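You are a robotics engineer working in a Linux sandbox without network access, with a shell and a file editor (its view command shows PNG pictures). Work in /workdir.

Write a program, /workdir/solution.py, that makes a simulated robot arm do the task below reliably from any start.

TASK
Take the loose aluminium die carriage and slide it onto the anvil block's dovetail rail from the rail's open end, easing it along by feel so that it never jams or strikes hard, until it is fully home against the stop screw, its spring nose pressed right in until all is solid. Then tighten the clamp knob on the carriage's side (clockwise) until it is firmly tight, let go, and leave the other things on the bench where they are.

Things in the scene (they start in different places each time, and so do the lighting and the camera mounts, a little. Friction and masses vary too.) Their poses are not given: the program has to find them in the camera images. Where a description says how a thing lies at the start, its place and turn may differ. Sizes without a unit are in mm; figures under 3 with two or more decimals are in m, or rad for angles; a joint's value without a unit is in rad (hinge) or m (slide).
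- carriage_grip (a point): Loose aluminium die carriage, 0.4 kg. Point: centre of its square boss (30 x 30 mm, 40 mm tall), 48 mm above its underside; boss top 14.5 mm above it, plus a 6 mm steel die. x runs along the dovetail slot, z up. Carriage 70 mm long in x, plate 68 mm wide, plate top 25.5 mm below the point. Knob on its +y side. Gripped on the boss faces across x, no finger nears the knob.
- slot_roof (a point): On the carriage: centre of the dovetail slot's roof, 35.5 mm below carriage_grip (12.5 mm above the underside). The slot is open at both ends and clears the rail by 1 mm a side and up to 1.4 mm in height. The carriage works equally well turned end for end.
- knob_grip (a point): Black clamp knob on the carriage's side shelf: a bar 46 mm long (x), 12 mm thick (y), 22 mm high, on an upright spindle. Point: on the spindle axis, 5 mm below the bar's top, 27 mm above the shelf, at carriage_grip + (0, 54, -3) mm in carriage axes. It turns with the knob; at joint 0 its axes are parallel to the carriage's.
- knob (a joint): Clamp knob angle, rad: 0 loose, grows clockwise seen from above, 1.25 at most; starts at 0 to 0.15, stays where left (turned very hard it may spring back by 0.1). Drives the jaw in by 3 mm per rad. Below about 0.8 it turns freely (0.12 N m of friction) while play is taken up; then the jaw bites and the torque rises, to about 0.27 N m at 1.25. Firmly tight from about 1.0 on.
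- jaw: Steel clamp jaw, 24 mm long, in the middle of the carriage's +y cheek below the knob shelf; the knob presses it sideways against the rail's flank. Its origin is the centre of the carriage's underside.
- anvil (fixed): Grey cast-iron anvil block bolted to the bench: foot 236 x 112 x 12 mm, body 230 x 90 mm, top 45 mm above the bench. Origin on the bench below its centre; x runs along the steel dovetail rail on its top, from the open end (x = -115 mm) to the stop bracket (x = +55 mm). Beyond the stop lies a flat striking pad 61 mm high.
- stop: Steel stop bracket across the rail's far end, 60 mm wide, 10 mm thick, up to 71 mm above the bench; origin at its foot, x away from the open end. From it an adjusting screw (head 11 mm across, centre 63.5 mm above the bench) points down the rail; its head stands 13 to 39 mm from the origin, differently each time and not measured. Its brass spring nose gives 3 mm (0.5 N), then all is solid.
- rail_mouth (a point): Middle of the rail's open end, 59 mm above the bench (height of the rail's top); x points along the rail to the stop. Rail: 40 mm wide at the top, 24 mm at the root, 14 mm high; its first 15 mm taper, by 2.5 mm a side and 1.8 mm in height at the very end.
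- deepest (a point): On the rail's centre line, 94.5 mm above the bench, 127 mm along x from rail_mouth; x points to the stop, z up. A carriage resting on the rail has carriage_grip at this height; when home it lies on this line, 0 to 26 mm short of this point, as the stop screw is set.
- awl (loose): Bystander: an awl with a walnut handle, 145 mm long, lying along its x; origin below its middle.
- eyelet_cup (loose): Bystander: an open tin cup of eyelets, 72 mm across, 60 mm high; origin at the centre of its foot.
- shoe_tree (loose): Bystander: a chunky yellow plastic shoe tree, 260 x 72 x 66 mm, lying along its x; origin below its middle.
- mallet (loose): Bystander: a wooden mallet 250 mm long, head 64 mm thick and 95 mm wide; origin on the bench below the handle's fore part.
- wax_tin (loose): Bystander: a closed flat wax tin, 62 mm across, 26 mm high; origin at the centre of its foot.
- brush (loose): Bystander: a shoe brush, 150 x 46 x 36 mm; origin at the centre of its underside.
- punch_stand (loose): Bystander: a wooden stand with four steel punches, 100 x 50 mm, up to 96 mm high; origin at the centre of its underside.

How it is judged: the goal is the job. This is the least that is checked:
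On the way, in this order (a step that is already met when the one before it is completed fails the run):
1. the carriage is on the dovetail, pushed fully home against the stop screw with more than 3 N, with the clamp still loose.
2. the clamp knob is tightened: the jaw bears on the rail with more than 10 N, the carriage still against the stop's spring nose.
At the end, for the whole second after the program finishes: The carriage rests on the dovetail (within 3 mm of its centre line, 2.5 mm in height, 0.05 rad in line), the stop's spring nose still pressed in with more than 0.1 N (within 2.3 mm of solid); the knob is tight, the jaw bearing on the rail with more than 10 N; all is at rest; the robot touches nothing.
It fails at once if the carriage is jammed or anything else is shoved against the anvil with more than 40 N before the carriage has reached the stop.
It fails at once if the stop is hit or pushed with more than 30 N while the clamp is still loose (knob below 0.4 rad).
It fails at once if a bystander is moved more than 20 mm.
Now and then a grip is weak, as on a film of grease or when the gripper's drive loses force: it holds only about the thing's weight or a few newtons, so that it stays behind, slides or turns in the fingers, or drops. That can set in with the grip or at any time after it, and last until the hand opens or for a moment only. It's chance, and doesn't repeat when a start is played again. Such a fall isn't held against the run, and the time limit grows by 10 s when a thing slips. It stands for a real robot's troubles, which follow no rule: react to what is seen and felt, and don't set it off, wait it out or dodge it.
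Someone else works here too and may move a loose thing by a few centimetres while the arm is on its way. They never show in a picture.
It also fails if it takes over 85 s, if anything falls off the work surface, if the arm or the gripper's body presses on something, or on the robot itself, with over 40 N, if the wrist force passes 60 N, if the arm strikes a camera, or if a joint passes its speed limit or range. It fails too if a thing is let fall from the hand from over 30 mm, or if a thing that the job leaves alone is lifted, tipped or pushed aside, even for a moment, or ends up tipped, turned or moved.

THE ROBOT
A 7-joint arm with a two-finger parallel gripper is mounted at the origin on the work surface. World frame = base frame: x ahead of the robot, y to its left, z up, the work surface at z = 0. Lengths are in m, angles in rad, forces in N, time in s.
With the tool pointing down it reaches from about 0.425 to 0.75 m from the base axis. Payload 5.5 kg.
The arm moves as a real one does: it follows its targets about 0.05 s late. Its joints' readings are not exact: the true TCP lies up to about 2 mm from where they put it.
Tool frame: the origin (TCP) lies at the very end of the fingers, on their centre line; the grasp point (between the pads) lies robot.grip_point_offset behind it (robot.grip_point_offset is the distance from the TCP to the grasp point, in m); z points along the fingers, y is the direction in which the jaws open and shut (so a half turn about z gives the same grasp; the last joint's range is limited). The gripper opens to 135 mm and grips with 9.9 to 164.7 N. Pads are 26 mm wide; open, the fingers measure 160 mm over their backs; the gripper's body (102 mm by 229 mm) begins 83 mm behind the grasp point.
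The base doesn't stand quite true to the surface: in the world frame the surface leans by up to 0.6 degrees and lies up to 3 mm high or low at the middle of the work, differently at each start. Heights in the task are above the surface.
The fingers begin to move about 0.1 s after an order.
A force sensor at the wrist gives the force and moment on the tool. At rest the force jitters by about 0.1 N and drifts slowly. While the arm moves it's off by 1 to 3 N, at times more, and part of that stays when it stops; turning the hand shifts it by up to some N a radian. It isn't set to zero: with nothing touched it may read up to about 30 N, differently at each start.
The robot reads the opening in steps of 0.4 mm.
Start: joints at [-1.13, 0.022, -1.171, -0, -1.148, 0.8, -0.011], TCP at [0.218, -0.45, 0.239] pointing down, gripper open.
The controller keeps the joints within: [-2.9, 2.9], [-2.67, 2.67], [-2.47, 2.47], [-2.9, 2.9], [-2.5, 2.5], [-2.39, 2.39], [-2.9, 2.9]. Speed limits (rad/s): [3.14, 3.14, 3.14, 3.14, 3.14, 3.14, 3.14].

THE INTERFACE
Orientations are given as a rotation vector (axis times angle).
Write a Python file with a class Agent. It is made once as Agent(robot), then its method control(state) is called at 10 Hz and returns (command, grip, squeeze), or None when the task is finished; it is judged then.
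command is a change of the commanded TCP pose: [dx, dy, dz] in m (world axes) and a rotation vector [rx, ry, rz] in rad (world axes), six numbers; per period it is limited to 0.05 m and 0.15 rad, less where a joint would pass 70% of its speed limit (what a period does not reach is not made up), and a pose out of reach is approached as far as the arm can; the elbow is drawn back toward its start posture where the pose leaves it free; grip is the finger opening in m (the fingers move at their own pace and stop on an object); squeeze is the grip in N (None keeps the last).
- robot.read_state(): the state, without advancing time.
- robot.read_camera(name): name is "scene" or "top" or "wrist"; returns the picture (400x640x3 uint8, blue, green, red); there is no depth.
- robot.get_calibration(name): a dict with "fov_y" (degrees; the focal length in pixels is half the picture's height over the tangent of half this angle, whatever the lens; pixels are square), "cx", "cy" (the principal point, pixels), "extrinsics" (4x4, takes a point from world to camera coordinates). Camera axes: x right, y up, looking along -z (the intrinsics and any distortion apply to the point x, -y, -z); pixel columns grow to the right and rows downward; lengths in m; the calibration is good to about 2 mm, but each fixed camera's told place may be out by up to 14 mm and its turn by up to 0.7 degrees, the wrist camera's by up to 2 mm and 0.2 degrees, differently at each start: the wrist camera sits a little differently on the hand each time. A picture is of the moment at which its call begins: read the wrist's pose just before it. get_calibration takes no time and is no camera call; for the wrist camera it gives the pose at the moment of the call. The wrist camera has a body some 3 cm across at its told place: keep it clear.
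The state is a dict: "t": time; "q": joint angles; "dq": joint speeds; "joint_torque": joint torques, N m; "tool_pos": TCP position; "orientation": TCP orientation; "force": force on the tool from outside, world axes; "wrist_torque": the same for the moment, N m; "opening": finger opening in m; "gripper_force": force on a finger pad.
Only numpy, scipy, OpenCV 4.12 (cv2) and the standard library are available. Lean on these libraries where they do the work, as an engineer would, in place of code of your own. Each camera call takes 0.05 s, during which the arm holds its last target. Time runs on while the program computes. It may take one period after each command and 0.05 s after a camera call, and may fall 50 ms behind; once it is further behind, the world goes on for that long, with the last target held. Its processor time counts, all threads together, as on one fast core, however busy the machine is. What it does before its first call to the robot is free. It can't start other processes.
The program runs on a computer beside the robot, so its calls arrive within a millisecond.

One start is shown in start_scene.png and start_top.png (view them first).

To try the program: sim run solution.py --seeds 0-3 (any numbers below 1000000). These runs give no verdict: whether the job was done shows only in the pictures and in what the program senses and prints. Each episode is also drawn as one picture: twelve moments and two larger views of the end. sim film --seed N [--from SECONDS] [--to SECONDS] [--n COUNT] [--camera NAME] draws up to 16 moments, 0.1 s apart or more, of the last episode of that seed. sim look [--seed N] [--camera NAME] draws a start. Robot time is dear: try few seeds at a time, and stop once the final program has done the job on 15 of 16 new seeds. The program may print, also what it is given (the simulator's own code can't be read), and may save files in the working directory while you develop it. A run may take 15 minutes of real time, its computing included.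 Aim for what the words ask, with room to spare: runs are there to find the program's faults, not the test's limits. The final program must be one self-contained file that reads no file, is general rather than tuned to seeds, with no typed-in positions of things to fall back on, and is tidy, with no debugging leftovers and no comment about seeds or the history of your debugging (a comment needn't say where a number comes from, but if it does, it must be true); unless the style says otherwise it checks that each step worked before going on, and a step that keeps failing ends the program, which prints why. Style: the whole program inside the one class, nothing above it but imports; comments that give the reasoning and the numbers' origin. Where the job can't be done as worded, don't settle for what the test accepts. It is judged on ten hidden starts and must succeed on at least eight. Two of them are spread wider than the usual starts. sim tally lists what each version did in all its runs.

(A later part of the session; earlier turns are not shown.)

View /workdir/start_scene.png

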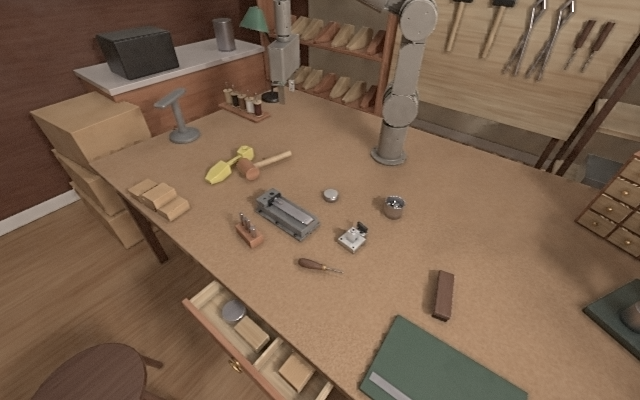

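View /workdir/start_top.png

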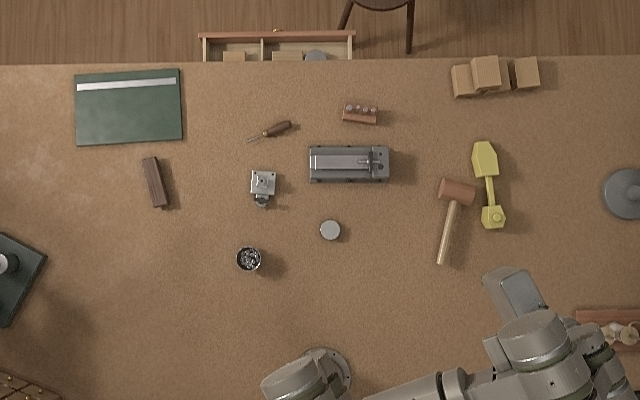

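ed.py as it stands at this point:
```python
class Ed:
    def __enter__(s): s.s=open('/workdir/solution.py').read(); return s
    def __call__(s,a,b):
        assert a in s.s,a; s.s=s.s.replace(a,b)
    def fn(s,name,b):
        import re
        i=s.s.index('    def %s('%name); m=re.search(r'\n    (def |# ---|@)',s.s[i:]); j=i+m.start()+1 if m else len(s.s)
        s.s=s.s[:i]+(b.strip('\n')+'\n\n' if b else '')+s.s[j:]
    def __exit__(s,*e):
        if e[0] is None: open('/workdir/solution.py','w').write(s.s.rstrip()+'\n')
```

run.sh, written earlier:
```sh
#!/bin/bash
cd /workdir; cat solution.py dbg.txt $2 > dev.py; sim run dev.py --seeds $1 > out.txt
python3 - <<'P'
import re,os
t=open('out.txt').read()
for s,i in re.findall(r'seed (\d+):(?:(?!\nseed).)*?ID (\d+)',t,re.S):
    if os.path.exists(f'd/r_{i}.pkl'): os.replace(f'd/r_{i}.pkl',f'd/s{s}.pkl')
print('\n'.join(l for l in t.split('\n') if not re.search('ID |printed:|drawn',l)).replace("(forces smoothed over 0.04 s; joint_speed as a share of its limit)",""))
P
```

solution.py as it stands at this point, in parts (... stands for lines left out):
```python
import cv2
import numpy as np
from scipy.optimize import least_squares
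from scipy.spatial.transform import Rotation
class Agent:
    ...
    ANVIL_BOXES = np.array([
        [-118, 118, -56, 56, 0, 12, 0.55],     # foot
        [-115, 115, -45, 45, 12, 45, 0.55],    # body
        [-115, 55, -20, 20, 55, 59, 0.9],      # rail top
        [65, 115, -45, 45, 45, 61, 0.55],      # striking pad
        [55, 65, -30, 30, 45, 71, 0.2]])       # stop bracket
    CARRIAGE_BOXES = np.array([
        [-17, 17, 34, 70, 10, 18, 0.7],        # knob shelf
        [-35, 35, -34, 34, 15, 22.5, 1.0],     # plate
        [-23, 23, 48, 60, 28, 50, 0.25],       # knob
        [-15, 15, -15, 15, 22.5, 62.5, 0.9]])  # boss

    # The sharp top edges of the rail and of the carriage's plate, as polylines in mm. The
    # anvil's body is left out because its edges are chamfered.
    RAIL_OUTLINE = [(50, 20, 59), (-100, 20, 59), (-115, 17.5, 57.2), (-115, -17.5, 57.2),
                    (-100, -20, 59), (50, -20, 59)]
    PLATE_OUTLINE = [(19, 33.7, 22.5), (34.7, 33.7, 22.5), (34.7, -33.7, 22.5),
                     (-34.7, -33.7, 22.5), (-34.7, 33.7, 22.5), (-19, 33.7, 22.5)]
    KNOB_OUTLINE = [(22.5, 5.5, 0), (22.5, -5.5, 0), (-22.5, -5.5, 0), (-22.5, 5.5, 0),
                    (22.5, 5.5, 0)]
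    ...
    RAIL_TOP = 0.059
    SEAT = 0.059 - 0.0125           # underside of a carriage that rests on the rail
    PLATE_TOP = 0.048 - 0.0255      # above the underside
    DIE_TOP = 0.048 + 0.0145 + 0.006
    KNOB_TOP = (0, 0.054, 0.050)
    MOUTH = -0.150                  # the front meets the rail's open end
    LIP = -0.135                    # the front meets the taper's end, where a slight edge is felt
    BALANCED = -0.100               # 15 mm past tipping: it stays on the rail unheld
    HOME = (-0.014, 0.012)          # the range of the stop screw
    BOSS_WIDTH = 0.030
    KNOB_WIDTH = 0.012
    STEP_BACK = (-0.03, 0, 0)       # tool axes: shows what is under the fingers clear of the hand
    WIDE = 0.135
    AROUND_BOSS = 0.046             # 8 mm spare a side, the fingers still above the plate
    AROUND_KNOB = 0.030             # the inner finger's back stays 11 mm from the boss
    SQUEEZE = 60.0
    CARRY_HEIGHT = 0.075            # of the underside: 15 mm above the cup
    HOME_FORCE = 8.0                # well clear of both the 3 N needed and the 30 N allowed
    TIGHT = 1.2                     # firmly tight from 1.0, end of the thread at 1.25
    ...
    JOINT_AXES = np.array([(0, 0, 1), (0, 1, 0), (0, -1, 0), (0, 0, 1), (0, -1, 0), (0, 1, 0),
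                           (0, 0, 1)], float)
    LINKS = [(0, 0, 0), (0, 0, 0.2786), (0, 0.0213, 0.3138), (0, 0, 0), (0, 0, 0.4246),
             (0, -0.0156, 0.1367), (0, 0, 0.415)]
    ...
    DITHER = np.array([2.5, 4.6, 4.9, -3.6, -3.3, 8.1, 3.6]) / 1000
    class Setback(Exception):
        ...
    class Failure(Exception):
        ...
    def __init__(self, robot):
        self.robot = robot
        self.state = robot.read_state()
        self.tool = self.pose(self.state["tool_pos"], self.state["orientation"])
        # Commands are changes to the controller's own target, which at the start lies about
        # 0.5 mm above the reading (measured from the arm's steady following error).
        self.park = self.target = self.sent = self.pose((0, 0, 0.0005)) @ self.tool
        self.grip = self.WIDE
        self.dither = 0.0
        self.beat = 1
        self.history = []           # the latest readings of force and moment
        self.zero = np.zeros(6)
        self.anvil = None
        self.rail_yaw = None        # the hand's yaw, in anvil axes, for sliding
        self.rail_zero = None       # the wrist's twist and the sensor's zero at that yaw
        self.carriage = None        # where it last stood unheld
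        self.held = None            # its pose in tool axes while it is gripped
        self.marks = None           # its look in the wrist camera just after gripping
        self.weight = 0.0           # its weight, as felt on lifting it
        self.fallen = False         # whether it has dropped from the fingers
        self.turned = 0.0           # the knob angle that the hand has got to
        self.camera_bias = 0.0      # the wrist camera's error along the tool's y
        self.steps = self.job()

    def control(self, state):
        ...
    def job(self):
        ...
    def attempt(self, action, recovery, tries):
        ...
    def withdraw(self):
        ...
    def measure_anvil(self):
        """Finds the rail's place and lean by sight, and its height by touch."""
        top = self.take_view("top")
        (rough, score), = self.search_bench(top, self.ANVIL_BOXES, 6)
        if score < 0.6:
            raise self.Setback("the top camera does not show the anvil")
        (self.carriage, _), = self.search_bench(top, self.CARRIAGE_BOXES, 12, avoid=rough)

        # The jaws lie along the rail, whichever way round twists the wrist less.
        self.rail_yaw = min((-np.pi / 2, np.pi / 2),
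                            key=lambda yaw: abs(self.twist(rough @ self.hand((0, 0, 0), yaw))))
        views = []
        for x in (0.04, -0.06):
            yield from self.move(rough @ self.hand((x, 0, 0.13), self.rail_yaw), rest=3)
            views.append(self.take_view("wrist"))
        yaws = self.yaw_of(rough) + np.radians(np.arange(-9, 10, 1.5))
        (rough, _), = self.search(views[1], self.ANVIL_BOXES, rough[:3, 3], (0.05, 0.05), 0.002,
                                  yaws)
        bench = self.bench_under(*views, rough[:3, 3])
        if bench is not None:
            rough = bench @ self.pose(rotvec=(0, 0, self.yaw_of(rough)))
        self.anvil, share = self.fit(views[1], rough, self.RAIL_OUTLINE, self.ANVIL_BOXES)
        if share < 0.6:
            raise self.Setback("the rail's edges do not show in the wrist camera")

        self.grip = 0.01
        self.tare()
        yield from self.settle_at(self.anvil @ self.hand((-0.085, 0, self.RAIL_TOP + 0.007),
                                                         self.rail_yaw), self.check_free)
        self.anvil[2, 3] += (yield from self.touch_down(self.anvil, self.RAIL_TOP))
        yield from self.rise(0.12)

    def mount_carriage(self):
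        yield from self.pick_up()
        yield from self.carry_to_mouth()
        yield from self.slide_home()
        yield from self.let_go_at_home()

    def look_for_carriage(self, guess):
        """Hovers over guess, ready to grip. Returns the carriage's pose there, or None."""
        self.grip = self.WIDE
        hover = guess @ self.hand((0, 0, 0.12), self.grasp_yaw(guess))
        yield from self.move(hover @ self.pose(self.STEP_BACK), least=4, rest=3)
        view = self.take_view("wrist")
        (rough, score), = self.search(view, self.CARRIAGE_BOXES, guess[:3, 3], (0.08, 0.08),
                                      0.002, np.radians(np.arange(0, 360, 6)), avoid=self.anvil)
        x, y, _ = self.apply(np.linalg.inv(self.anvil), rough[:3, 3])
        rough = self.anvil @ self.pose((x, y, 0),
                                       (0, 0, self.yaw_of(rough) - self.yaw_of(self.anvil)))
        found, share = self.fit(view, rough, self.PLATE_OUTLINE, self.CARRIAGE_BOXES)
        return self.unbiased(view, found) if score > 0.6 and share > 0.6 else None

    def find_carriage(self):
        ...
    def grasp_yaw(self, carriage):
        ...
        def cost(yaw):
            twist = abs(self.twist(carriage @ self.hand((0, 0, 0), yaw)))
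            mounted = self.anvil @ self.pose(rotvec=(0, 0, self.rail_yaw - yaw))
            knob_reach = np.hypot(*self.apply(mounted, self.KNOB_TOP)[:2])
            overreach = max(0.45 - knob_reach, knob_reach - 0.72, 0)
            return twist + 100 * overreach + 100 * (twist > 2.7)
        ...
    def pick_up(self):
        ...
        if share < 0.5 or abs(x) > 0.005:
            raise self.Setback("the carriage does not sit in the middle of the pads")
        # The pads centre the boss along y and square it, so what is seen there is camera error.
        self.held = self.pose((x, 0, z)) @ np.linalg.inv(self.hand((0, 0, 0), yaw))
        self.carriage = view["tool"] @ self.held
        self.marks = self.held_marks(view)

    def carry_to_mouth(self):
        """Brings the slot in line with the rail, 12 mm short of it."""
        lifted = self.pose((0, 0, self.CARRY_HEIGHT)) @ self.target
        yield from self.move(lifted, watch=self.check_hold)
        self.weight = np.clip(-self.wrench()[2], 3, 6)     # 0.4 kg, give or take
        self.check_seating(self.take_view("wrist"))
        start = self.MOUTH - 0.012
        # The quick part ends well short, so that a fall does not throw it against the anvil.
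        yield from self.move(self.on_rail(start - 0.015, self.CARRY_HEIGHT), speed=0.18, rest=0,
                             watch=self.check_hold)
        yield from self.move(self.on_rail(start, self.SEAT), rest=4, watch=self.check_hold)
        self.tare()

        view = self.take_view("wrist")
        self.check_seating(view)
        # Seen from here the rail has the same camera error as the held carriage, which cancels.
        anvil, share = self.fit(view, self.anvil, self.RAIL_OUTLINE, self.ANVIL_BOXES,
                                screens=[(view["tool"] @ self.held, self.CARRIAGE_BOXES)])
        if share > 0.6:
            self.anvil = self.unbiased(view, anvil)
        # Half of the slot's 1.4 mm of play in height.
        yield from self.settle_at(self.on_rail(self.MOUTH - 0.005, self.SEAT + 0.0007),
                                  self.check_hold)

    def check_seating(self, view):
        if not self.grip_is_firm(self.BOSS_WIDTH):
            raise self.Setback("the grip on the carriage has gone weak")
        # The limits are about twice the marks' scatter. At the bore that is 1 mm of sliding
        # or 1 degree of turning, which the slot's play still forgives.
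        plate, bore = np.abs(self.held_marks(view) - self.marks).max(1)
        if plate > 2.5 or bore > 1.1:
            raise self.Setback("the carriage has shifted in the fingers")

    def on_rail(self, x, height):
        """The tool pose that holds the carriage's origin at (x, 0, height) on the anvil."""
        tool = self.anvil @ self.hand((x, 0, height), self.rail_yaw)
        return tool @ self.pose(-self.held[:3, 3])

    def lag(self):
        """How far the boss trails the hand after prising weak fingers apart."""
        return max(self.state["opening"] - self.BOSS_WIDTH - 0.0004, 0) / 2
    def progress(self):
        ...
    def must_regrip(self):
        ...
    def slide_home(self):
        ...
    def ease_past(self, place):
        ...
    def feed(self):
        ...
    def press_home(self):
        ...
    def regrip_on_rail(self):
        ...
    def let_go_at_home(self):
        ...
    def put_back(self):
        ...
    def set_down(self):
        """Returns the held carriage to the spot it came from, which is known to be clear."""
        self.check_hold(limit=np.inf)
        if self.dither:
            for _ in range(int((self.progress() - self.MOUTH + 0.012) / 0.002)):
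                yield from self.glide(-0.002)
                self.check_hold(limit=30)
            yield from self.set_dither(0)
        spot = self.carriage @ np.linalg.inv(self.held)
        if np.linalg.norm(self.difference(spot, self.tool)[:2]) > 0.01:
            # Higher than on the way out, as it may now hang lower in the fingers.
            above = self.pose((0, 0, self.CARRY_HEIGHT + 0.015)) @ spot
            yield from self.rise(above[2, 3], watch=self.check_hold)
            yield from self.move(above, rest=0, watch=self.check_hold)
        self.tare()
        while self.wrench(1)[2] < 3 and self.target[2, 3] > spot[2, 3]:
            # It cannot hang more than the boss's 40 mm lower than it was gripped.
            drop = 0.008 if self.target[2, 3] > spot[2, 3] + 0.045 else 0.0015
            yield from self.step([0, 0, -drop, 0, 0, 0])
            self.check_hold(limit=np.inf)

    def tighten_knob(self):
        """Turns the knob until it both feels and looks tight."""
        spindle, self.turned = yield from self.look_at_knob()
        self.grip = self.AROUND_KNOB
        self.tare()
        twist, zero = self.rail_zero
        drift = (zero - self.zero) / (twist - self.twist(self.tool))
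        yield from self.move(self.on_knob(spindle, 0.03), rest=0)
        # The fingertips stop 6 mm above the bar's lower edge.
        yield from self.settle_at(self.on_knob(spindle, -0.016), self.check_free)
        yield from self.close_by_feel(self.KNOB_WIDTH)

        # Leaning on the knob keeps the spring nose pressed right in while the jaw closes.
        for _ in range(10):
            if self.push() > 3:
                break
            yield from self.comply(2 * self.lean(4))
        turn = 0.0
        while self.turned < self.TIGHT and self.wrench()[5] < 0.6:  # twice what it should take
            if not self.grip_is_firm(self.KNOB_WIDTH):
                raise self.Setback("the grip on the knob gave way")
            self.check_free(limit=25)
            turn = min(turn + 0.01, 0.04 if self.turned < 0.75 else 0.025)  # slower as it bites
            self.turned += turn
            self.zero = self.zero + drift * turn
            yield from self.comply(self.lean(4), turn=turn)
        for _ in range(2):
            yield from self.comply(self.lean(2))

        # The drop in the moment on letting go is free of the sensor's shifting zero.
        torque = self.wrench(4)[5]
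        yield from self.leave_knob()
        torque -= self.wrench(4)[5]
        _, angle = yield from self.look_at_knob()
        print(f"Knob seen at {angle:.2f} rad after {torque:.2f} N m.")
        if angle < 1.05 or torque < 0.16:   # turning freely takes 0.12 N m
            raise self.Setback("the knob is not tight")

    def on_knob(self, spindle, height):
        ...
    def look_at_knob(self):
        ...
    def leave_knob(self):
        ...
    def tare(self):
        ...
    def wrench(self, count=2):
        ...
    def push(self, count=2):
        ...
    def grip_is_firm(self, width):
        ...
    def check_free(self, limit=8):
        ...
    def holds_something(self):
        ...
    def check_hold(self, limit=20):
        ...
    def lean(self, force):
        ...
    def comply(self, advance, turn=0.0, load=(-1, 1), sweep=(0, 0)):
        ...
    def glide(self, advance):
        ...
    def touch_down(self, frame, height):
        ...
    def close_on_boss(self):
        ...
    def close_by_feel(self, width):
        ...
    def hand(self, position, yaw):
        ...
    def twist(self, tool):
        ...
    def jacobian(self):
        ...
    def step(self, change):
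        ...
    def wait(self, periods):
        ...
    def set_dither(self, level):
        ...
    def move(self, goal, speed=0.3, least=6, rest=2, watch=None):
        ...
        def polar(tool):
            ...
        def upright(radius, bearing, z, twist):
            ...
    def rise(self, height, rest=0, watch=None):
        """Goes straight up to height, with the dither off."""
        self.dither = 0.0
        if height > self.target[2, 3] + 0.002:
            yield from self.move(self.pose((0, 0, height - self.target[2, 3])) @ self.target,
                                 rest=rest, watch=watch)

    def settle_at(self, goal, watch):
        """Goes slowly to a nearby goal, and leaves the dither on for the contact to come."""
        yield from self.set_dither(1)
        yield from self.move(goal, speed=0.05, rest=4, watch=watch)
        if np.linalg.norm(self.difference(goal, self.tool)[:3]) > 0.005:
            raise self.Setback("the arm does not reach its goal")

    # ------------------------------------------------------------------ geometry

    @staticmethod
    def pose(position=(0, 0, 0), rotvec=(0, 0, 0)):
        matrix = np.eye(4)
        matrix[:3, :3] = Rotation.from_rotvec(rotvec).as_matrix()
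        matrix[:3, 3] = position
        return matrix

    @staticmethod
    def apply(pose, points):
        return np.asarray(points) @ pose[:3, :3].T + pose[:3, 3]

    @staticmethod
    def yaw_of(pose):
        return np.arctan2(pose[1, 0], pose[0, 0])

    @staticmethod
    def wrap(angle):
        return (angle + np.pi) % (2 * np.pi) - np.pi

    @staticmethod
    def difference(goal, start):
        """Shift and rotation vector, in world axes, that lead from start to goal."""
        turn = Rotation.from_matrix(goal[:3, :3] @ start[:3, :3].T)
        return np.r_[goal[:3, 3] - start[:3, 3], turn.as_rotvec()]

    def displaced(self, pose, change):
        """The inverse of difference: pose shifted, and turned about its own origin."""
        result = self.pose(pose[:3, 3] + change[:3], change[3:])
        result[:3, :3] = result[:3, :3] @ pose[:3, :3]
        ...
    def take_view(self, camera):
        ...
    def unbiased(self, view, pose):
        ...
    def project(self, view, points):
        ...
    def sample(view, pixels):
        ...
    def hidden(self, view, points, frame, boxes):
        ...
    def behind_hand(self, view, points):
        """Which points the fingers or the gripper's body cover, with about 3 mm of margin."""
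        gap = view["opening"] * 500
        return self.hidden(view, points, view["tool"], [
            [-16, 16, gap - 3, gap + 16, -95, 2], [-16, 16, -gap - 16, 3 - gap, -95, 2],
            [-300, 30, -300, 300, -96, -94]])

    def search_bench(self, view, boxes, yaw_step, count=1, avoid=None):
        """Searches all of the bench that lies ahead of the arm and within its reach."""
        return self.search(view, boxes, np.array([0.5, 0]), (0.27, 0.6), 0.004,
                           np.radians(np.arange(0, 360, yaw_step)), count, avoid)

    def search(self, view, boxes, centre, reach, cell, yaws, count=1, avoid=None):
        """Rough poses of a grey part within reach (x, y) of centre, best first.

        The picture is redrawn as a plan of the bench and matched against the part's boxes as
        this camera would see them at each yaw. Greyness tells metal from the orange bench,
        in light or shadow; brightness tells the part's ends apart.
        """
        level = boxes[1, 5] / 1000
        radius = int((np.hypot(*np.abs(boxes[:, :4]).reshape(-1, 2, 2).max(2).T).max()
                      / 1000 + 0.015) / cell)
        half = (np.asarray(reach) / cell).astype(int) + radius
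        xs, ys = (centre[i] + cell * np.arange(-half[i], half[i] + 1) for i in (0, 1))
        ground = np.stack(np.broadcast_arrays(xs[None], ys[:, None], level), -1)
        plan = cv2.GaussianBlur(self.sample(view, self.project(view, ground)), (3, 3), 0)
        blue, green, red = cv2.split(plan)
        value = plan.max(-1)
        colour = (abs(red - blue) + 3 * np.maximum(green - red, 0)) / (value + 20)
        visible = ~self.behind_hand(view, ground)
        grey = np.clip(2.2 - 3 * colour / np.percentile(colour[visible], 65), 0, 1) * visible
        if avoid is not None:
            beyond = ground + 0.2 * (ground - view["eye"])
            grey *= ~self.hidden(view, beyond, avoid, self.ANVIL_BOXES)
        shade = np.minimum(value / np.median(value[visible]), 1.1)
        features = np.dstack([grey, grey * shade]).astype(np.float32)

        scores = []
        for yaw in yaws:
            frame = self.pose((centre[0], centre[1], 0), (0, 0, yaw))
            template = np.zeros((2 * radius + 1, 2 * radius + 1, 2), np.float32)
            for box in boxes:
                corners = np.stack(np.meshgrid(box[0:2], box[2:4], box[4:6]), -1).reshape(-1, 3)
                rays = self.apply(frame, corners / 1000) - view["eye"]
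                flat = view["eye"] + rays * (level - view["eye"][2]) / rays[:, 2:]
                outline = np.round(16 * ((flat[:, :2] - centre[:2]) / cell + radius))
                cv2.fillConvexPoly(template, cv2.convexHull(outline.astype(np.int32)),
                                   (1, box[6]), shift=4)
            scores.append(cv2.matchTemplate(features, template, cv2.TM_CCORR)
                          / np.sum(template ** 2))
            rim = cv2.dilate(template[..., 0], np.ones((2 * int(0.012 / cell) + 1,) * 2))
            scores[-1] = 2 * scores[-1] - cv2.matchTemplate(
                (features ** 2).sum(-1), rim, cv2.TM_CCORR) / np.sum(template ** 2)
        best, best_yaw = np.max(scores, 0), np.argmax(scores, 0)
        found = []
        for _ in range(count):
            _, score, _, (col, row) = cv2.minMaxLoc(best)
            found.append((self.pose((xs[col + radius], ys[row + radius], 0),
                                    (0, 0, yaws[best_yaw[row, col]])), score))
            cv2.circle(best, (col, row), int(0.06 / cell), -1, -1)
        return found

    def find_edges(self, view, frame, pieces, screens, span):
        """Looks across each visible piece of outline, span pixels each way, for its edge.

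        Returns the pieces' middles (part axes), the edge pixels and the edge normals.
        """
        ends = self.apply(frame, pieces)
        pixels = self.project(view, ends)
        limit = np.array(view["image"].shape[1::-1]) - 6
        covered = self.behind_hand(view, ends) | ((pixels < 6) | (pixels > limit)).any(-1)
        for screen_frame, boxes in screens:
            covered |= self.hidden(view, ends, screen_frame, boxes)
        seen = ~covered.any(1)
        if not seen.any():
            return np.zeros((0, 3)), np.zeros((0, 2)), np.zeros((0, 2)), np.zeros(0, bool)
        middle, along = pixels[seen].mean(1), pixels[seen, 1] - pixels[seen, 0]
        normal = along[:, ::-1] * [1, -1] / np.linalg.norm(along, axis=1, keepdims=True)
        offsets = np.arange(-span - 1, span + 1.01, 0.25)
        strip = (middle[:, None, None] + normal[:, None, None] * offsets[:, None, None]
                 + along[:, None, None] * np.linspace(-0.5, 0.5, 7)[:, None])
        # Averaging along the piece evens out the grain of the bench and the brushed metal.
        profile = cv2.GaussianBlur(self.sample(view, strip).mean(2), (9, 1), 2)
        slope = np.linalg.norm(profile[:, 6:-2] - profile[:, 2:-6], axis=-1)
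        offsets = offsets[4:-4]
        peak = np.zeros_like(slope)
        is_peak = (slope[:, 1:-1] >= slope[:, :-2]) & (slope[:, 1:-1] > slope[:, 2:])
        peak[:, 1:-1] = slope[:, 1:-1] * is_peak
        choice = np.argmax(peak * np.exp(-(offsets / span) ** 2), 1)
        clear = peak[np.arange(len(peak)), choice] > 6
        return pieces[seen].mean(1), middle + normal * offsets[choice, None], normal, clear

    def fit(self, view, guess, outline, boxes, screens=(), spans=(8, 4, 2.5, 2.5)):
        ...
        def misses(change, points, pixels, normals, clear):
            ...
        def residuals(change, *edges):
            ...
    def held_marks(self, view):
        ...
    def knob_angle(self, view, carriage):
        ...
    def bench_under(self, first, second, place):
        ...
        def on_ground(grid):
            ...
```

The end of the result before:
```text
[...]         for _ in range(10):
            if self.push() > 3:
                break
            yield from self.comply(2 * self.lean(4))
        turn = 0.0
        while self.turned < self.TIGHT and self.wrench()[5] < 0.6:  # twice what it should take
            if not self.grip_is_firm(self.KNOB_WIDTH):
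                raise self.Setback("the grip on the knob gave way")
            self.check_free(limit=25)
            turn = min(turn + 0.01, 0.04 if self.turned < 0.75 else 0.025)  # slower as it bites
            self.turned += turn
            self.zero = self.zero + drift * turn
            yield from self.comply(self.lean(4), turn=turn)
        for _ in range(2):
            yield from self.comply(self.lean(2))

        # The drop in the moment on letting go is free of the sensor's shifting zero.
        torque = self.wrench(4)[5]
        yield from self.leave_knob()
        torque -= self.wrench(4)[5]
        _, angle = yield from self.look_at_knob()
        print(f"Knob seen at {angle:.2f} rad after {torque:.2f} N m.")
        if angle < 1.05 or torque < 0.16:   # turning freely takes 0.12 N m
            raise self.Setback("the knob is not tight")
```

```bash
cd /workdir; python3 - <<'E'
from ed import *
with Ed() as e:
    i=e.s.index("        # The jaws lie along the rail, whichever");j=e.s.index("        if share < 0.6:\n            raise self.Setback(\"the rail's")
    e.s=e.s[:i]+'''        # From so far above, the anvil's ends look much alike. Each is looked at closely as if
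        # it were the open one; the right guess is the one that finds the black stop in place.
        views, guesses = [], []
        for guess in (rough @ self.pose(rotvec=(0, 0, np.pi)), rough):
            hover = guess @ self.hand((-0.05, 0, 0.13), self.sliding_yaw(guess))
            yield from self.move(hover @ self.pose(self.STEP_BACK), rest=3)
            view = self.take_view("wrist")
            yaws = self.yaw_of(guess) + np.radians(np.arange(-9, 10, 1.5))
            (guess, _), = self.search(view, self.ANVIL_BOXES, guess[:3, 3], (0.05, 0.05), 0.002,
                                      yaws)
            stop = self.apply(guess, [(0.06, y, 0.071) for y in np.linspace(-0.015, 0.015, 11)])
            shade = self.sample(view, self.project(view, stop)).mean() / view["image"].mean()
            views.append(view)
            guesses.append((shade, guess, view))
        _, rough, view = min(guesses, key=lambda guess: guess[0])
        bench = self.bench_under(*views, rough[:3, 3])
        if bench is not None:
            rough = bench @ self.pose(rotvec=(0, 0, self.yaw_of(rough)))
        self.anvil, share = self.fit(view, rough, self.RAIL_OUTLINE, self.ANVIL_BOXES)
        self.rail_yaw = self.sliding_yaw(self.anvil)
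'''+e.s[j:]
    e('''    def mount_carriage(''','''    def sliding_yaw(self, anvil):
        """The jaws lie along the rail, whichever way round twists the wrist less."""
        return min((-np.pi / 2, np.pi / 2),
                   key=lambda yaw: abs(self.twist(anvil @ self.hand((0, 0, 0), yaw))))

    def mount_carriage(''')
    e('''        (rough, score), = self.search(view, self.CARRIAGE_BOXES, guess[:3, 3], (0.08, 0.08),''','''        reach = 0.14 if self.fallen else 0.08   # the hand travels on a little after a fall
        (rough, score), = self.search(view, self.CARRIAGE_BOXES, guess[:3, 3], (reach, reach),''')
    e('''    # The sharp top edges of the rail and of the carriage's plate, as polylines in mm. The
    # anvil's body is left out because its edges are chamfered.''','''    # Top edges as polylines in mm; the plate's and the knob's are set in a little, as they
    # look bevelled. The anvil's body is left out: its edges are too rounded to measure by.''')
    e('''        """Brings the slot in line with the rail, 12 mm short of it."""''','''        """Brings the slot in line with the rail, just short of its open end."""''')
    e('''            scores.append(cv2.matchTemplate(features, template, cv2.TM_CCORR)
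                          / np.sum(template ** 2))
            rim = cv2.dilate(template[..., 0], np.ones((2 * int(0.012 / cell) + 1,) * 2))
            scores[-1] = 2 * scores[-1] - cv2.matchTemplate(
                (features ** 2).sum(-1), rim, cv2.TM_CCORR) / np.sum(template ** 2)
''','''            # The squared difference over the part and 12 mm round it, scaled so that a perfect
            # match scores 1 and bare bench 0.
            area = cv2.dilate(template[..., 0], np.ones((2 * int(0.012 / cell) + 1,) * 2))
            overlap = cv2.matchTemplate(features, template, cv2.TM_CCORR)
            energy = cv2.matchTemplate((features ** 2).sum(-1), area, cv2.TM_CCORR)
            scores.append((2 * overlap - energy) / np.sum(template ** 2))
''')
    e("brightness tells the part's ends apart.\n","brightness tells the part's ends apart. avoid is the pose of an\n        anvil to blank out. Returns (pose, score) pairs.\n")
    e("Returns the pieces' middles (part axes), the edge pixels and the edge normals.","Returns the pieces' middles (part axes), the edge pixels, the edge normals, and which\n        of the edges are clear enough to use.")
E
sed -i 's/len(s.L)%100==0 and not s.dither/len(s.L)%40==0 and not s.dither/' dbg.txt
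awk 'length>100' solution.py; ./run.sh 208-215
```

```text
seed 208: ran (53.18 s, 1.13 s of it while the program computed)
  peaks : {'wrist_N': 12.01, 'joint_speed': 0.42}
    Knob seen at 1.17 rad after 0.25 N m.
    Done at 51.8 s: the carriage is home and clamped.
seed 209: ran (49.85 s, 1.1 s of it while the program computed)
  peaks : {'wrist_N': 13.88, 'joint_speed': 0.4}
    Knob seen at 1.16 rad after 0.26 N m.
    Done at 48.5 s: the carriage is home and clamped.
seed 210: ran (47.58 s, 1.13 s of it while the program computed)
  peaks : {'wrist_N': 16.7, 'joint_speed': 0.4}; upsets: ['carriage was moved 23 mm at 5.5 s']
    Knob seen at 1.13 rad after 0.26 N m.
    Done at 46.2 s: the carriage is home and clamped.
seed 211: ran (61.45 s, 1.7 s of it while the program computed)
  peaks : {'wrist_N': 15.02, 'joint_speed': 0.39}; upsets: ['carriage was moved 22 mm at 9.7 s']
    Setback at 17.5 s: the carriage slipped out of the fingers.
    Knob seen at 1.15 rad after 0.26 N m.
    Done at 60.0 s: the carriage is home and clamped.
seed 212: ran (49.04 s, 1.19 s of it while the program computed)
  peaks : {'wrist_N': 16.64, 'joint_speed': 0.39}
    Knob seen at 1.15 rad after 0.28 N m.
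    Done at 47.7 s: the carriage is home and clamped.
seed 213: ran (50.38 s, 1.12 s of it while the program computed)
  peaks : {'wrist_N': 15.01, 'joint_speed': 0.4}
    Knob seen at 1.20 rad after 0.26 N m.
    Done at 49.0 s: the carriage is home and clamped.
seed 214: ran (76.76 s, 2.41 s of it while the program computed)
  peaks : {'wrist_N': 25.01, 'joint_speed': 0.42}; upsets: ['carriage was moved 24 mm at 9.0 s']
    Setback at 19.6 s: the hand met unexpected resistance.
    Setback at 36.0 s: the hand met unexpected resistance.
    Setback at 52.6 s: the hand met unexpected resistance.
    Setback at 68.8 s: the hand met unexpected resistance.
    Giving up at 75.5 s: the hand met unexpected resistance, on the last of 4 tries.
seed 215: ran (49.45 s, 1.1 s of it while the program computed)
  peaks : {'wrist_N': 18.51, 'joint_speed': 0.39}; upsets: ['carriage was moved 25 mm at 8.5 s']
    Knob seen at 1.16 rad after 0.26 N m.
    Done at 48.1 s: the carriage is home and clamped.
8 run
```

```bash
cd /workdir; python3 show.py 214 10 28 | head -24; python3 -c "
import cv2;cv2.imwrite('v.png',cv2.imread('v.png')[:1200])
import pickle,numpy as np
np.set_printoptions(precision=3,suppress=True,linewidth=200)
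L=pickle.load(open('d/s214.pkl','rb'))[0]
for l in L:
  if 17<l['t']<20.5: print(round(l['t'],1),l['tool_pos'],l['q'],l['force']-l['zero'][:3])"; sim film --seed 214 --from 17.5 --to 20.5 --n 12
```

View /workdir/v.png

```text
0.0 search [(array([0.46, 0.  ]), -1.36, 0.86)]
0.0 search [(array([0.59, 0.29]), -2.51, 0.9)]
2.9 search [(array([0.46, 0.01]), 1.86, 0.86)]
3.8 search [(array([0.46, 0.01]), -1.34, 0.92)]
3.8 fit measure_anvil [ 1.2   0.02 -0.   13.32] 1.00
touch 0.14
10.5 search [(array([0.61, 0.28]), -2.51, 0.93)]
10.5 fit look_for_carriage [ -0.37   0.65   0.   -41.86] 0.98
11.4 search [(array([0.61, 0.28]), -2.51, 0.93)]
11.4 fit look_for_carriage [ -0.02   0.11   0.   -40.47] 0.93
12.6 fit pick_up [ 0.08  0.    0.   -2.76] 1.00
touch -0.14
16.8 fit pick_up [-1.06 -1.08  0.    5.38] 1.00
16.8 fit held_marks [ 0.   -0.05  0.    5.11] 1.00
17.6 fit held_marks [0.24 0.17 0.   9.73] 1.00
marks [ 0.57 -0.08  0.01  0.19]
26.9 search [(array([0.61, 0.28]), -2.51, 0.93)]
26.9 fit look_for_carriage [ -0.92   1.46   0.   -36.65] 0.93
27.9 search [(array([0.6 , 0.28]), -2.51, 0.93)]
27.9 fit look_for_carriage [ -0.38   1.66   0.   -35.6 ] 0.96
29.1 fit pick_up [-0.4  -0.17  0.    1.18] 0.93
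touch -0.14
33.2 fit pick_up [-1.25 -0.84  0.    1.4 ] 1.00
33.2 fit held_marks [ 0.02 -0.03  0.    1.21] 1.00
17.1 [0.606 0.284 0.057] [ 0.427  0.499 -1.027  0.005 -0.881  0.728  1.409] [ 0.28   0.526 -4.463]
17.2 [0.606 0.284 0.077] [ 0.427  0.491 -0.997  0.005 -0.887  0.757  1.409] [-0.134  0.676 -4.598]
17.3 [0.606 0.284 0.094] [ 0.427  0.485 -0.971  0.005 -0.892  0.784  1.409] [ 0.015 -0.482 -3.939]
17.4 [0.606 0.284 0.104] [ 0.427  0.483 -0.955  0.005 -0.895  0.8    1.409] [-0.15   0.006 -3.799]
17.5 [0.606 0.284 0.106] [ 0.427  0.483 -0.951  0.005 -0.895  0.804  1.409] [-0.256 -0.291 -5.706]
17.6 [0.606 0.284 0.106] [ 0.427  0.483 -0.951  0.005 -0.895  0.804  1.409] [ 0.564  0.093 -4.608]
17.8 [0.606 0.284 0.107] [ 0.427  0.479 -0.952  0.005 -0.897  0.804  1.406] [ 0.863  0.55  -4.012]
17.9 [0.598 0.281 0.108] [ 0.427  0.463 -0.97   0.005 -0.904  0.801  1.371] [-0.432 -0.628 -5.081]
17.9 [0.589 0.276 0.107] [ 0.426  0.434 -1.004  0.005 -0.918  0.781  1.312] [ 0.722  0.593 -5.066]
18.1 [0.578 0.27  0.107] [ 0.424  0.395 -1.05   0.005 -0.937  0.756  1.23 ] [ 0.539  0.273 -5.398]
18.1 [0.564 0.261 0.107] [ 0.421  0.347 -1.104  0.005 -0.96   0.727  1.131] [ 0.578 -0.641 -4.524]
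18.2 [0.547 0.252 0.107] [ 0.418  0.294 -1.164  0.005 -0.984  0.696  1.018] [ 0.74  -0.211 -4.557]
18.4 [0.53  0.241 0.107] [ 0.414  0.237 -1.226  0.005 -1.01   0.665  0.896] [ 0.287 -0.111 -4.821]
18.4 [0.512 0.231 0.107] [ 0.409  0.179 -1.287  0.005 -1.036  0.635  0.77 ] [ 0.514  0.23  -4.977]
18.6 [0.494 0.221 0.107] [ 0.405  0.121 -1.347  0.005 -1.062  0.608  0.644] [ 0.528  0.075 -4.258]
18.6 [0.476 0.211 0.107] [ 0.401  0.066 -1.402  0.005 -1.087  0.583  0.523] [ 0.247  0.347 -3.975]
18.8 [0.46  0.202 0.106] [ 0.397  0.014 -1.452  0.005 -1.109  0.562  0.411] [-0.445 -1.125 -4.4  ]
18.9 [0.445 0.194 0.106] [ 0.394 -0.031 -1.494  0.005 -1.129  0.545  0.313] [ 0.048 -0.914 -5.271]
18.9 [0.434 0.188 0.106] [ 0.391 -0.068 -1.528  0.005 -1.145  0.532  0.233] [-0.424 -0.82  -4.981]
19.1 [0.425 0.183 0.106] [ 0.389 -0.095 -1.551  0.005 -1.157  0.524  0.176] [ 0.176 -0.209 -4.839]
19.1 [0.421 0.181 0.106] [ 0.388 -0.109 -1.564  0.005 -1.163  0.519  0.146] [-0.459 -0.44  -4.101]
19.2 [0.421 0.18  0.104] [ 0.386 -0.112 -1.571  0.005 -1.163  0.512  0.137] [ 0.578 -0.656 -3.702]
19.4 [0.42  0.177 0.099] [ 0.38  -0.112 -1.581  0.005 -1.163  0.504  0.131] [ 0.199 -0.259 -4.902]
19.4 [0.421 0.173 0.092] [ 0.372 -0.112 -1.595  0.005 -1.16   0.494  0.124] [-0.46  -0.592 -4.734]
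19.6 [0.423 0.17  0.086] [ 0.364 -0.112 -1.609  0.005 -1.153  0.483  0.116] [ 0.156 -4.372 19.726]
19.6 [0.425 0.169 0.085] [ 0.361 -0.113 -1.613  0.005 -1.151  0.48   0.113] [-1.373 -3.353 12.277]
19.8 [0.425 0.169 0.085] [ 0.361 -0.114 -1.613  0.005 -1.151  0.48   0.113] [-0.15  -1.477  4.775]
19.9 [0.425 0.169 0.085] [ 0.361 -0.114 -1.613  0.005 -1.151  0.48   0.113] [-0.297 -1.073  5.055]
19.9 [0.425 0.169 0.085] [ 0.361 -0.114 -1.613  0.005 -1.151  0.48   0.113] [-1.21  -1.285  2.609]
20.1 [0.424 0.169 0.088] [ 0.361 -0.116 -1.609  0.005 -1.151  0.487  0.113] [-0.344 -0.878 -6.05 ]
20.1 [0.424 0.169 0.096] [ 0.361 -0.119 -1.595  0.005 -1.155  0.501  0.114] [ 0.321 -1.239 -5.163]
20.2 [0.424 0.169 0.105] [ 0.361 -0.122 -1.577  0.005 -1.16   0.516  0.115] [ 0.344 -0.443 -4.5  ]
20.4 [0.424 0.169 0.113] [ 0.361 -0.124 -1.563  0.005 -1.165  0.528  0.115] [ 1.378 -2.174 -4.558]
20.4 [0.424 0.17  0.118] [ 0.362 -0.125 -1.554  0.005 -1.167  0.535  0.115] [ 0.64  -0.614 -4.32 ]
picture: /workdir/pics/part_2_214.png
```

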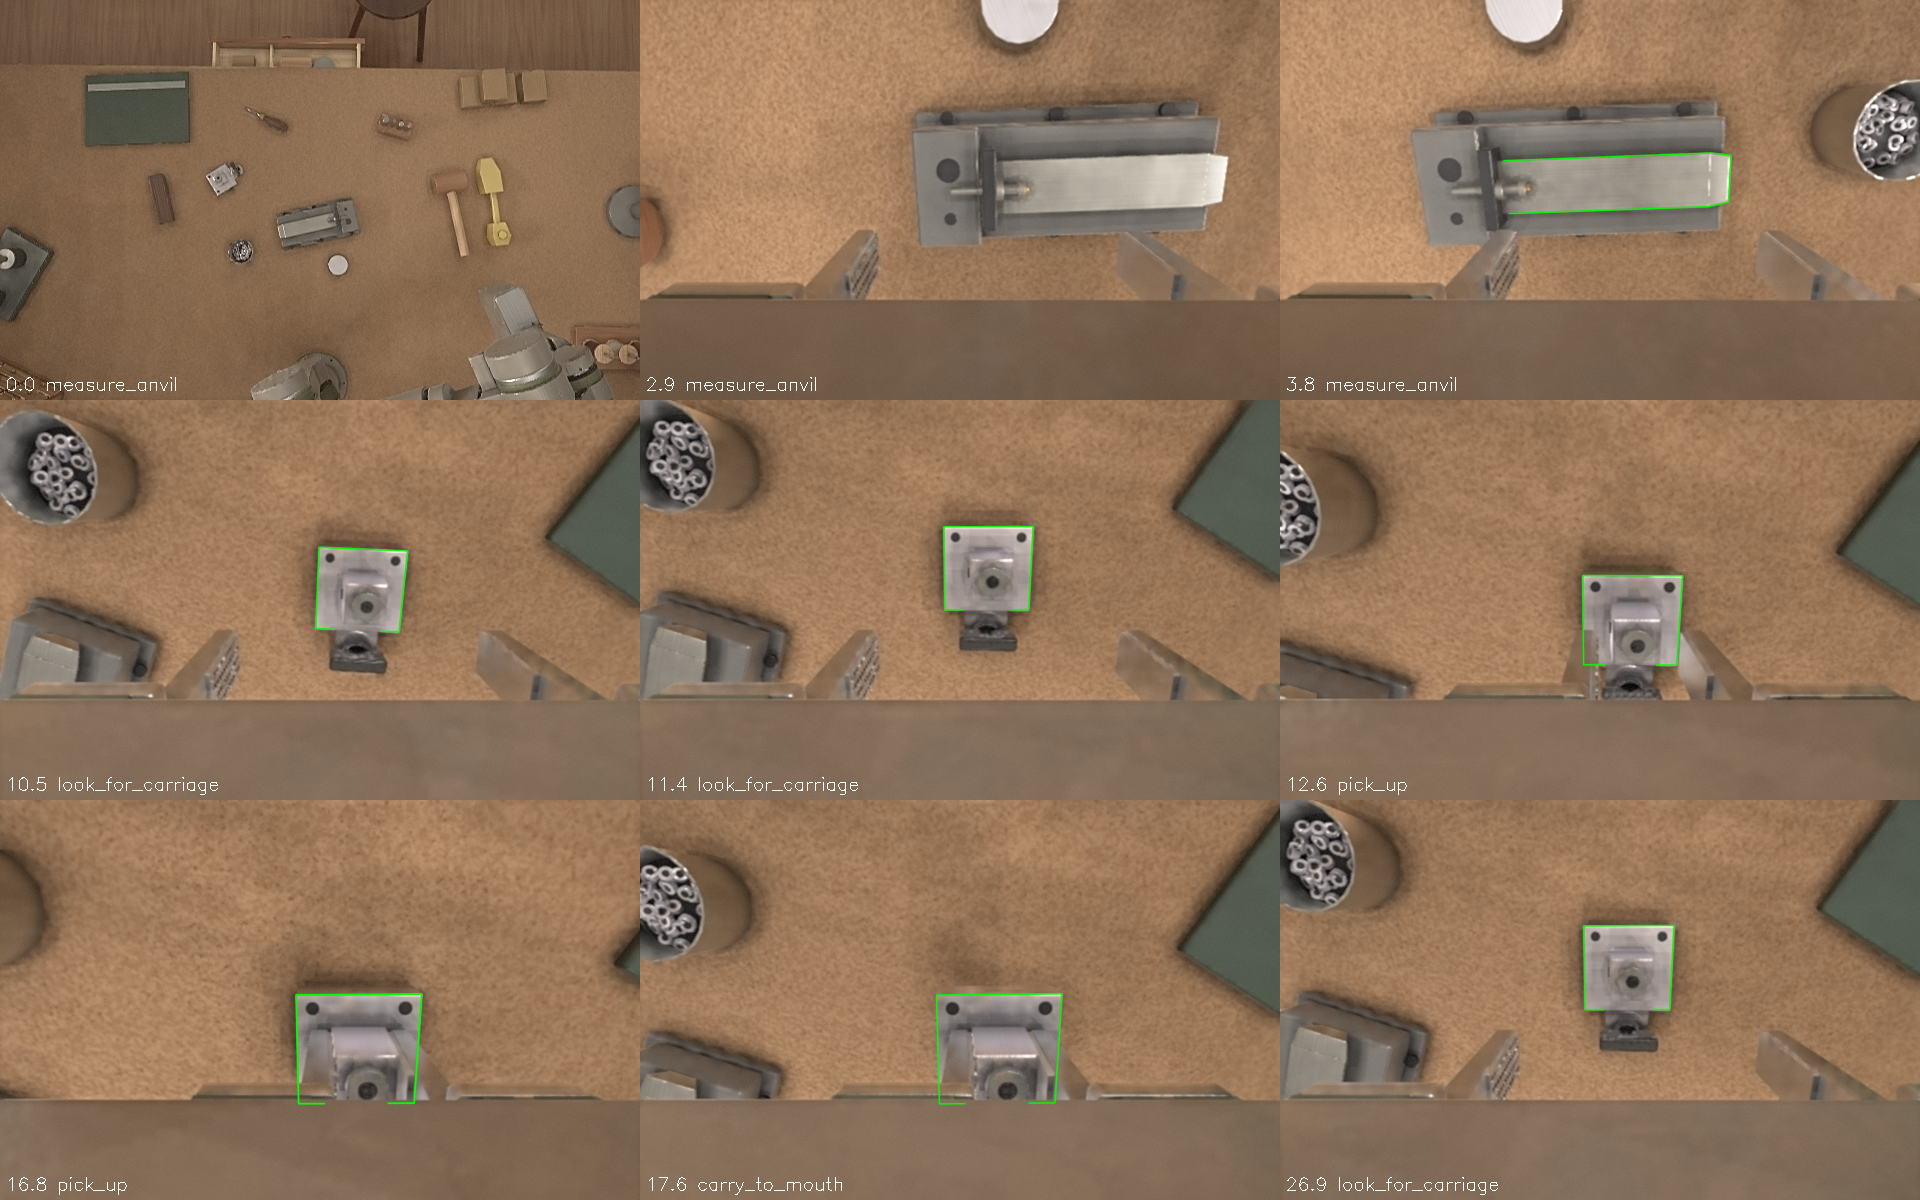

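```bash
cd /workdir; python3 - <<'E'
from ed import *
with Ed() as e:
    e.fn('carry_to_mouth','''
    def carry_to_mouth(self):
        """Brings the carriage over the lane before the rail, and measures the rail from there."""
        lifted = self.pose((0, 0, self.CARRY_HEIGHT)) @ self.target
        yield from self.move(lifted, watch=self.check_hold)
        self.weight = np.clip(-self.wrench()[2], 3, 6)     # 0.4 kg, give or take
        self.check_seating(self.take_view("wrist"))
        # It stops 20 mm short, where it neither hides the rail's end nor could fall onto it.
        yield from self.move(self.on_rail(self.MOUTH - 0.02, self.CARRY_HEIGHT), speed=0.18,
                             rest=5, watch=self.check_hold)
        self.tare()

        view = self.take_view("wrist")
        self.check_seating(view)
        # Seen from here the rail has the same camera error as the held carriage, which cancels.
        anvil, share = self.fit(view, self.anvil, self.RAIL_OUTLINE, self.ANVIL_BOXES,
                                screens=[(view["tool"] @ self.held, self.CARRIAGE_BOXES)])
        if share < 0.5:
            raise self.Setback("the rail's edges do not show beside the carriage")
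        self.anvil = self.unbiased(view, anvil)

    def lower_into_line(self):
        """Lowers the slot to the rail's height, close to its end: things may stand behind."""
        yield from self.set_dither(1)
        for gap in (0.004, 0.002):
            yield from self.move(self.on_rail(self.MOUTH - gap, self.CARRY_HEIGHT - 0.008),
                                 watch=self.check_hold)
            try:
                # 0.7 mm is half of the slot's play in height.
                yield from self.move(self.on_rail(self.MOUTH - gap, self.SEAT + 0.0007),
                                     speed=0.016, rest=5, watch=lambda: self.check_hold(limit=7))
                return
            except self.Setback:
                self.check_hold(limit=np.inf)
        raise self.Setback("something is in the way before the rail's open end")
''')
    e("        yield from self.slide_home()\n","        yield from self.lower_into_line()\n        yield from self.slide_home()\n")
    e('''            for _ in range(int((self.progress() - self.MOUTH + 0.012) / 0.002)):
                yield from self.glide(-0.002)
                self.check_hold(limit=30)
''','''            # Off the rail first, and no further back than it came down.
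            while (left := self.progress() - self.MOUTH + 0.003) > 0:
                yield from self.glide(-np.clip(0.2 * left, 0.0005, 0.002))
                self.check_hold(limit=30)
''')
    e('''        blue, green, red = cv2.split(plan)
        value = plan.max(-1)
        colour = (abs(red - blue) + 3 * np.maximum(green - red, 0)) / (value + 20)
        visible = ~self.behind_hand(view, ground)
        grey = np.clip(2.2 - 3 * colour / np.percentile(colour[visible], 65), 0, 1) * visible
''','''        value = plan.max(-1)
        visible = ~self.behind_hand(view, ground)
        grey = self.greyness(plan, plan[visible]) * visible
''')
    e('''    def search_bench(''','''    @staticmethod
    def greyness(colours, surroundings):
        """1 for grey, 0 for colours as strong as the bench's, which fills most surroundings."""
        def strength(colour):
            blue, green, red = np.moveaxis(colour, -1, 0)
            # Green counts extra, or the dull cutting mat would pass for metal.
            return (abs(red - blue) + 3 * np.maximum(green - red, 0)) / (colour.max(-1) + 20)
        bench = np.percentile(strength(surroundings), 65)
        return np.clip(2.2 - 3 * strength(colours) / bench, 0, 1)

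    def clutter(self, view, anvil, side):
        """The share of metal (the cup) in the knob shelf's way, on one side of the entry lane."""
        lane = np.stack(np.meshgrid(np.arange(-185, -125, 2), side * np.arange(35, 85, 2), 60), -1)
        colours = self.sample(view, self.project(view, self.apply(anvil, lane[:, :, 0] / 1000)))
        return np.mean(self.greyness(colours, view["image"][::4, ::4]) > 0.5)

    def search_bench(''')
    e('''            (guess, _), = self.search(view, self.ANVIL_BOXES, guess[:3, 3], (0.05, 0.05), 0.002,
                                      yaws)
            stop = self.apply(guess,''','''            (found, _), = self.search(view, self.ANVIL_BOXES, guess[:3, 3], (0.05, 0.05), 0.002,
                                      yaws)
            stop = self.apply(found,''')
    e('''(shade, guess, view))
        _, rough, view = min(guesses, key=lambda guess: guess[0])
''','''(shade, guess, found, view))
        _, from_top, rough, view = min(guesses, key=lambda guess: guess[0])
        self.crowding = {side: self.clutter(top, from_top, side) for side in (1, -1)}
''')
    e("        self.rail_yaw = None ","        self.crowding = {}          # how cluttered its entry lane's +y and -y sides are\n        self.rail_yaw = None ")
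    e('''            return twist + 100 * overreach + 100 * (twist > 2.7)''','''            crowding = self.crowding[1 if yaw == self.rail_yaw else -1]
            # The wrist's range (2.9 rad) comes first, then room for the knob, then reach.
            return 1000 * (twist > 2.8) + 300 * crowding + 100 * overreach + twist''')
    e('''    def settle_at(self, goal, watch):''','''    def settle_at(self, goal):''')
    e("rest=4, watch=watch)\n        if np","rest=4, watch=self.check_free)\n        if np")
    e("self.rail_yaw), self.check_free)","self.rail_yaw))");e("-0.016), self.check_free)","-0.016))")
E
sed -i "s/        if r is None or len/        if r is None: print('crowd',{k:round(float(v),3) for k,v in s.crowding.items()},'q7max %.2f'%max(abs(l['q'][6]) for l in s.L))\n        if r is None or len/" dbg.txt
awk 'length>100' solution.py; ./run.sh 214; python3 show.py 214 17 50 >/dev/null; ./run.sh 3
```

View /workdir/m.png

```text
seed 214: ran (50.74 s, 1.19 s of it while the program computed)
  peaks : {'wrist_N': 15.06, 'joint_speed': 0.42}; upsets: ['carriage was moved 24 mm at 9.1 s']
    Knob seen at 1.16 rad after 0.27 N m.
    Done at 49.3 s: the carriage is home and clamped.
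    crowd {1: 0.0, -1: 0.0} q7max 1.77
1 run

seed 3: ran (52.29 s, 1.14 s of it while the program computed)
  peaks : {'wrist_N': 15.03, 'joint_speed': 0.4}; upsets: ['carriage was moved 25 mm at 4.9 s']
    Knob seen at 1.16 rad after 0.26 N m.
    Done at 50.9 s: the carriage is home and clamped.
    crowd {1: 0.0, -1: 0.423} q7max 1.65
1 run
```

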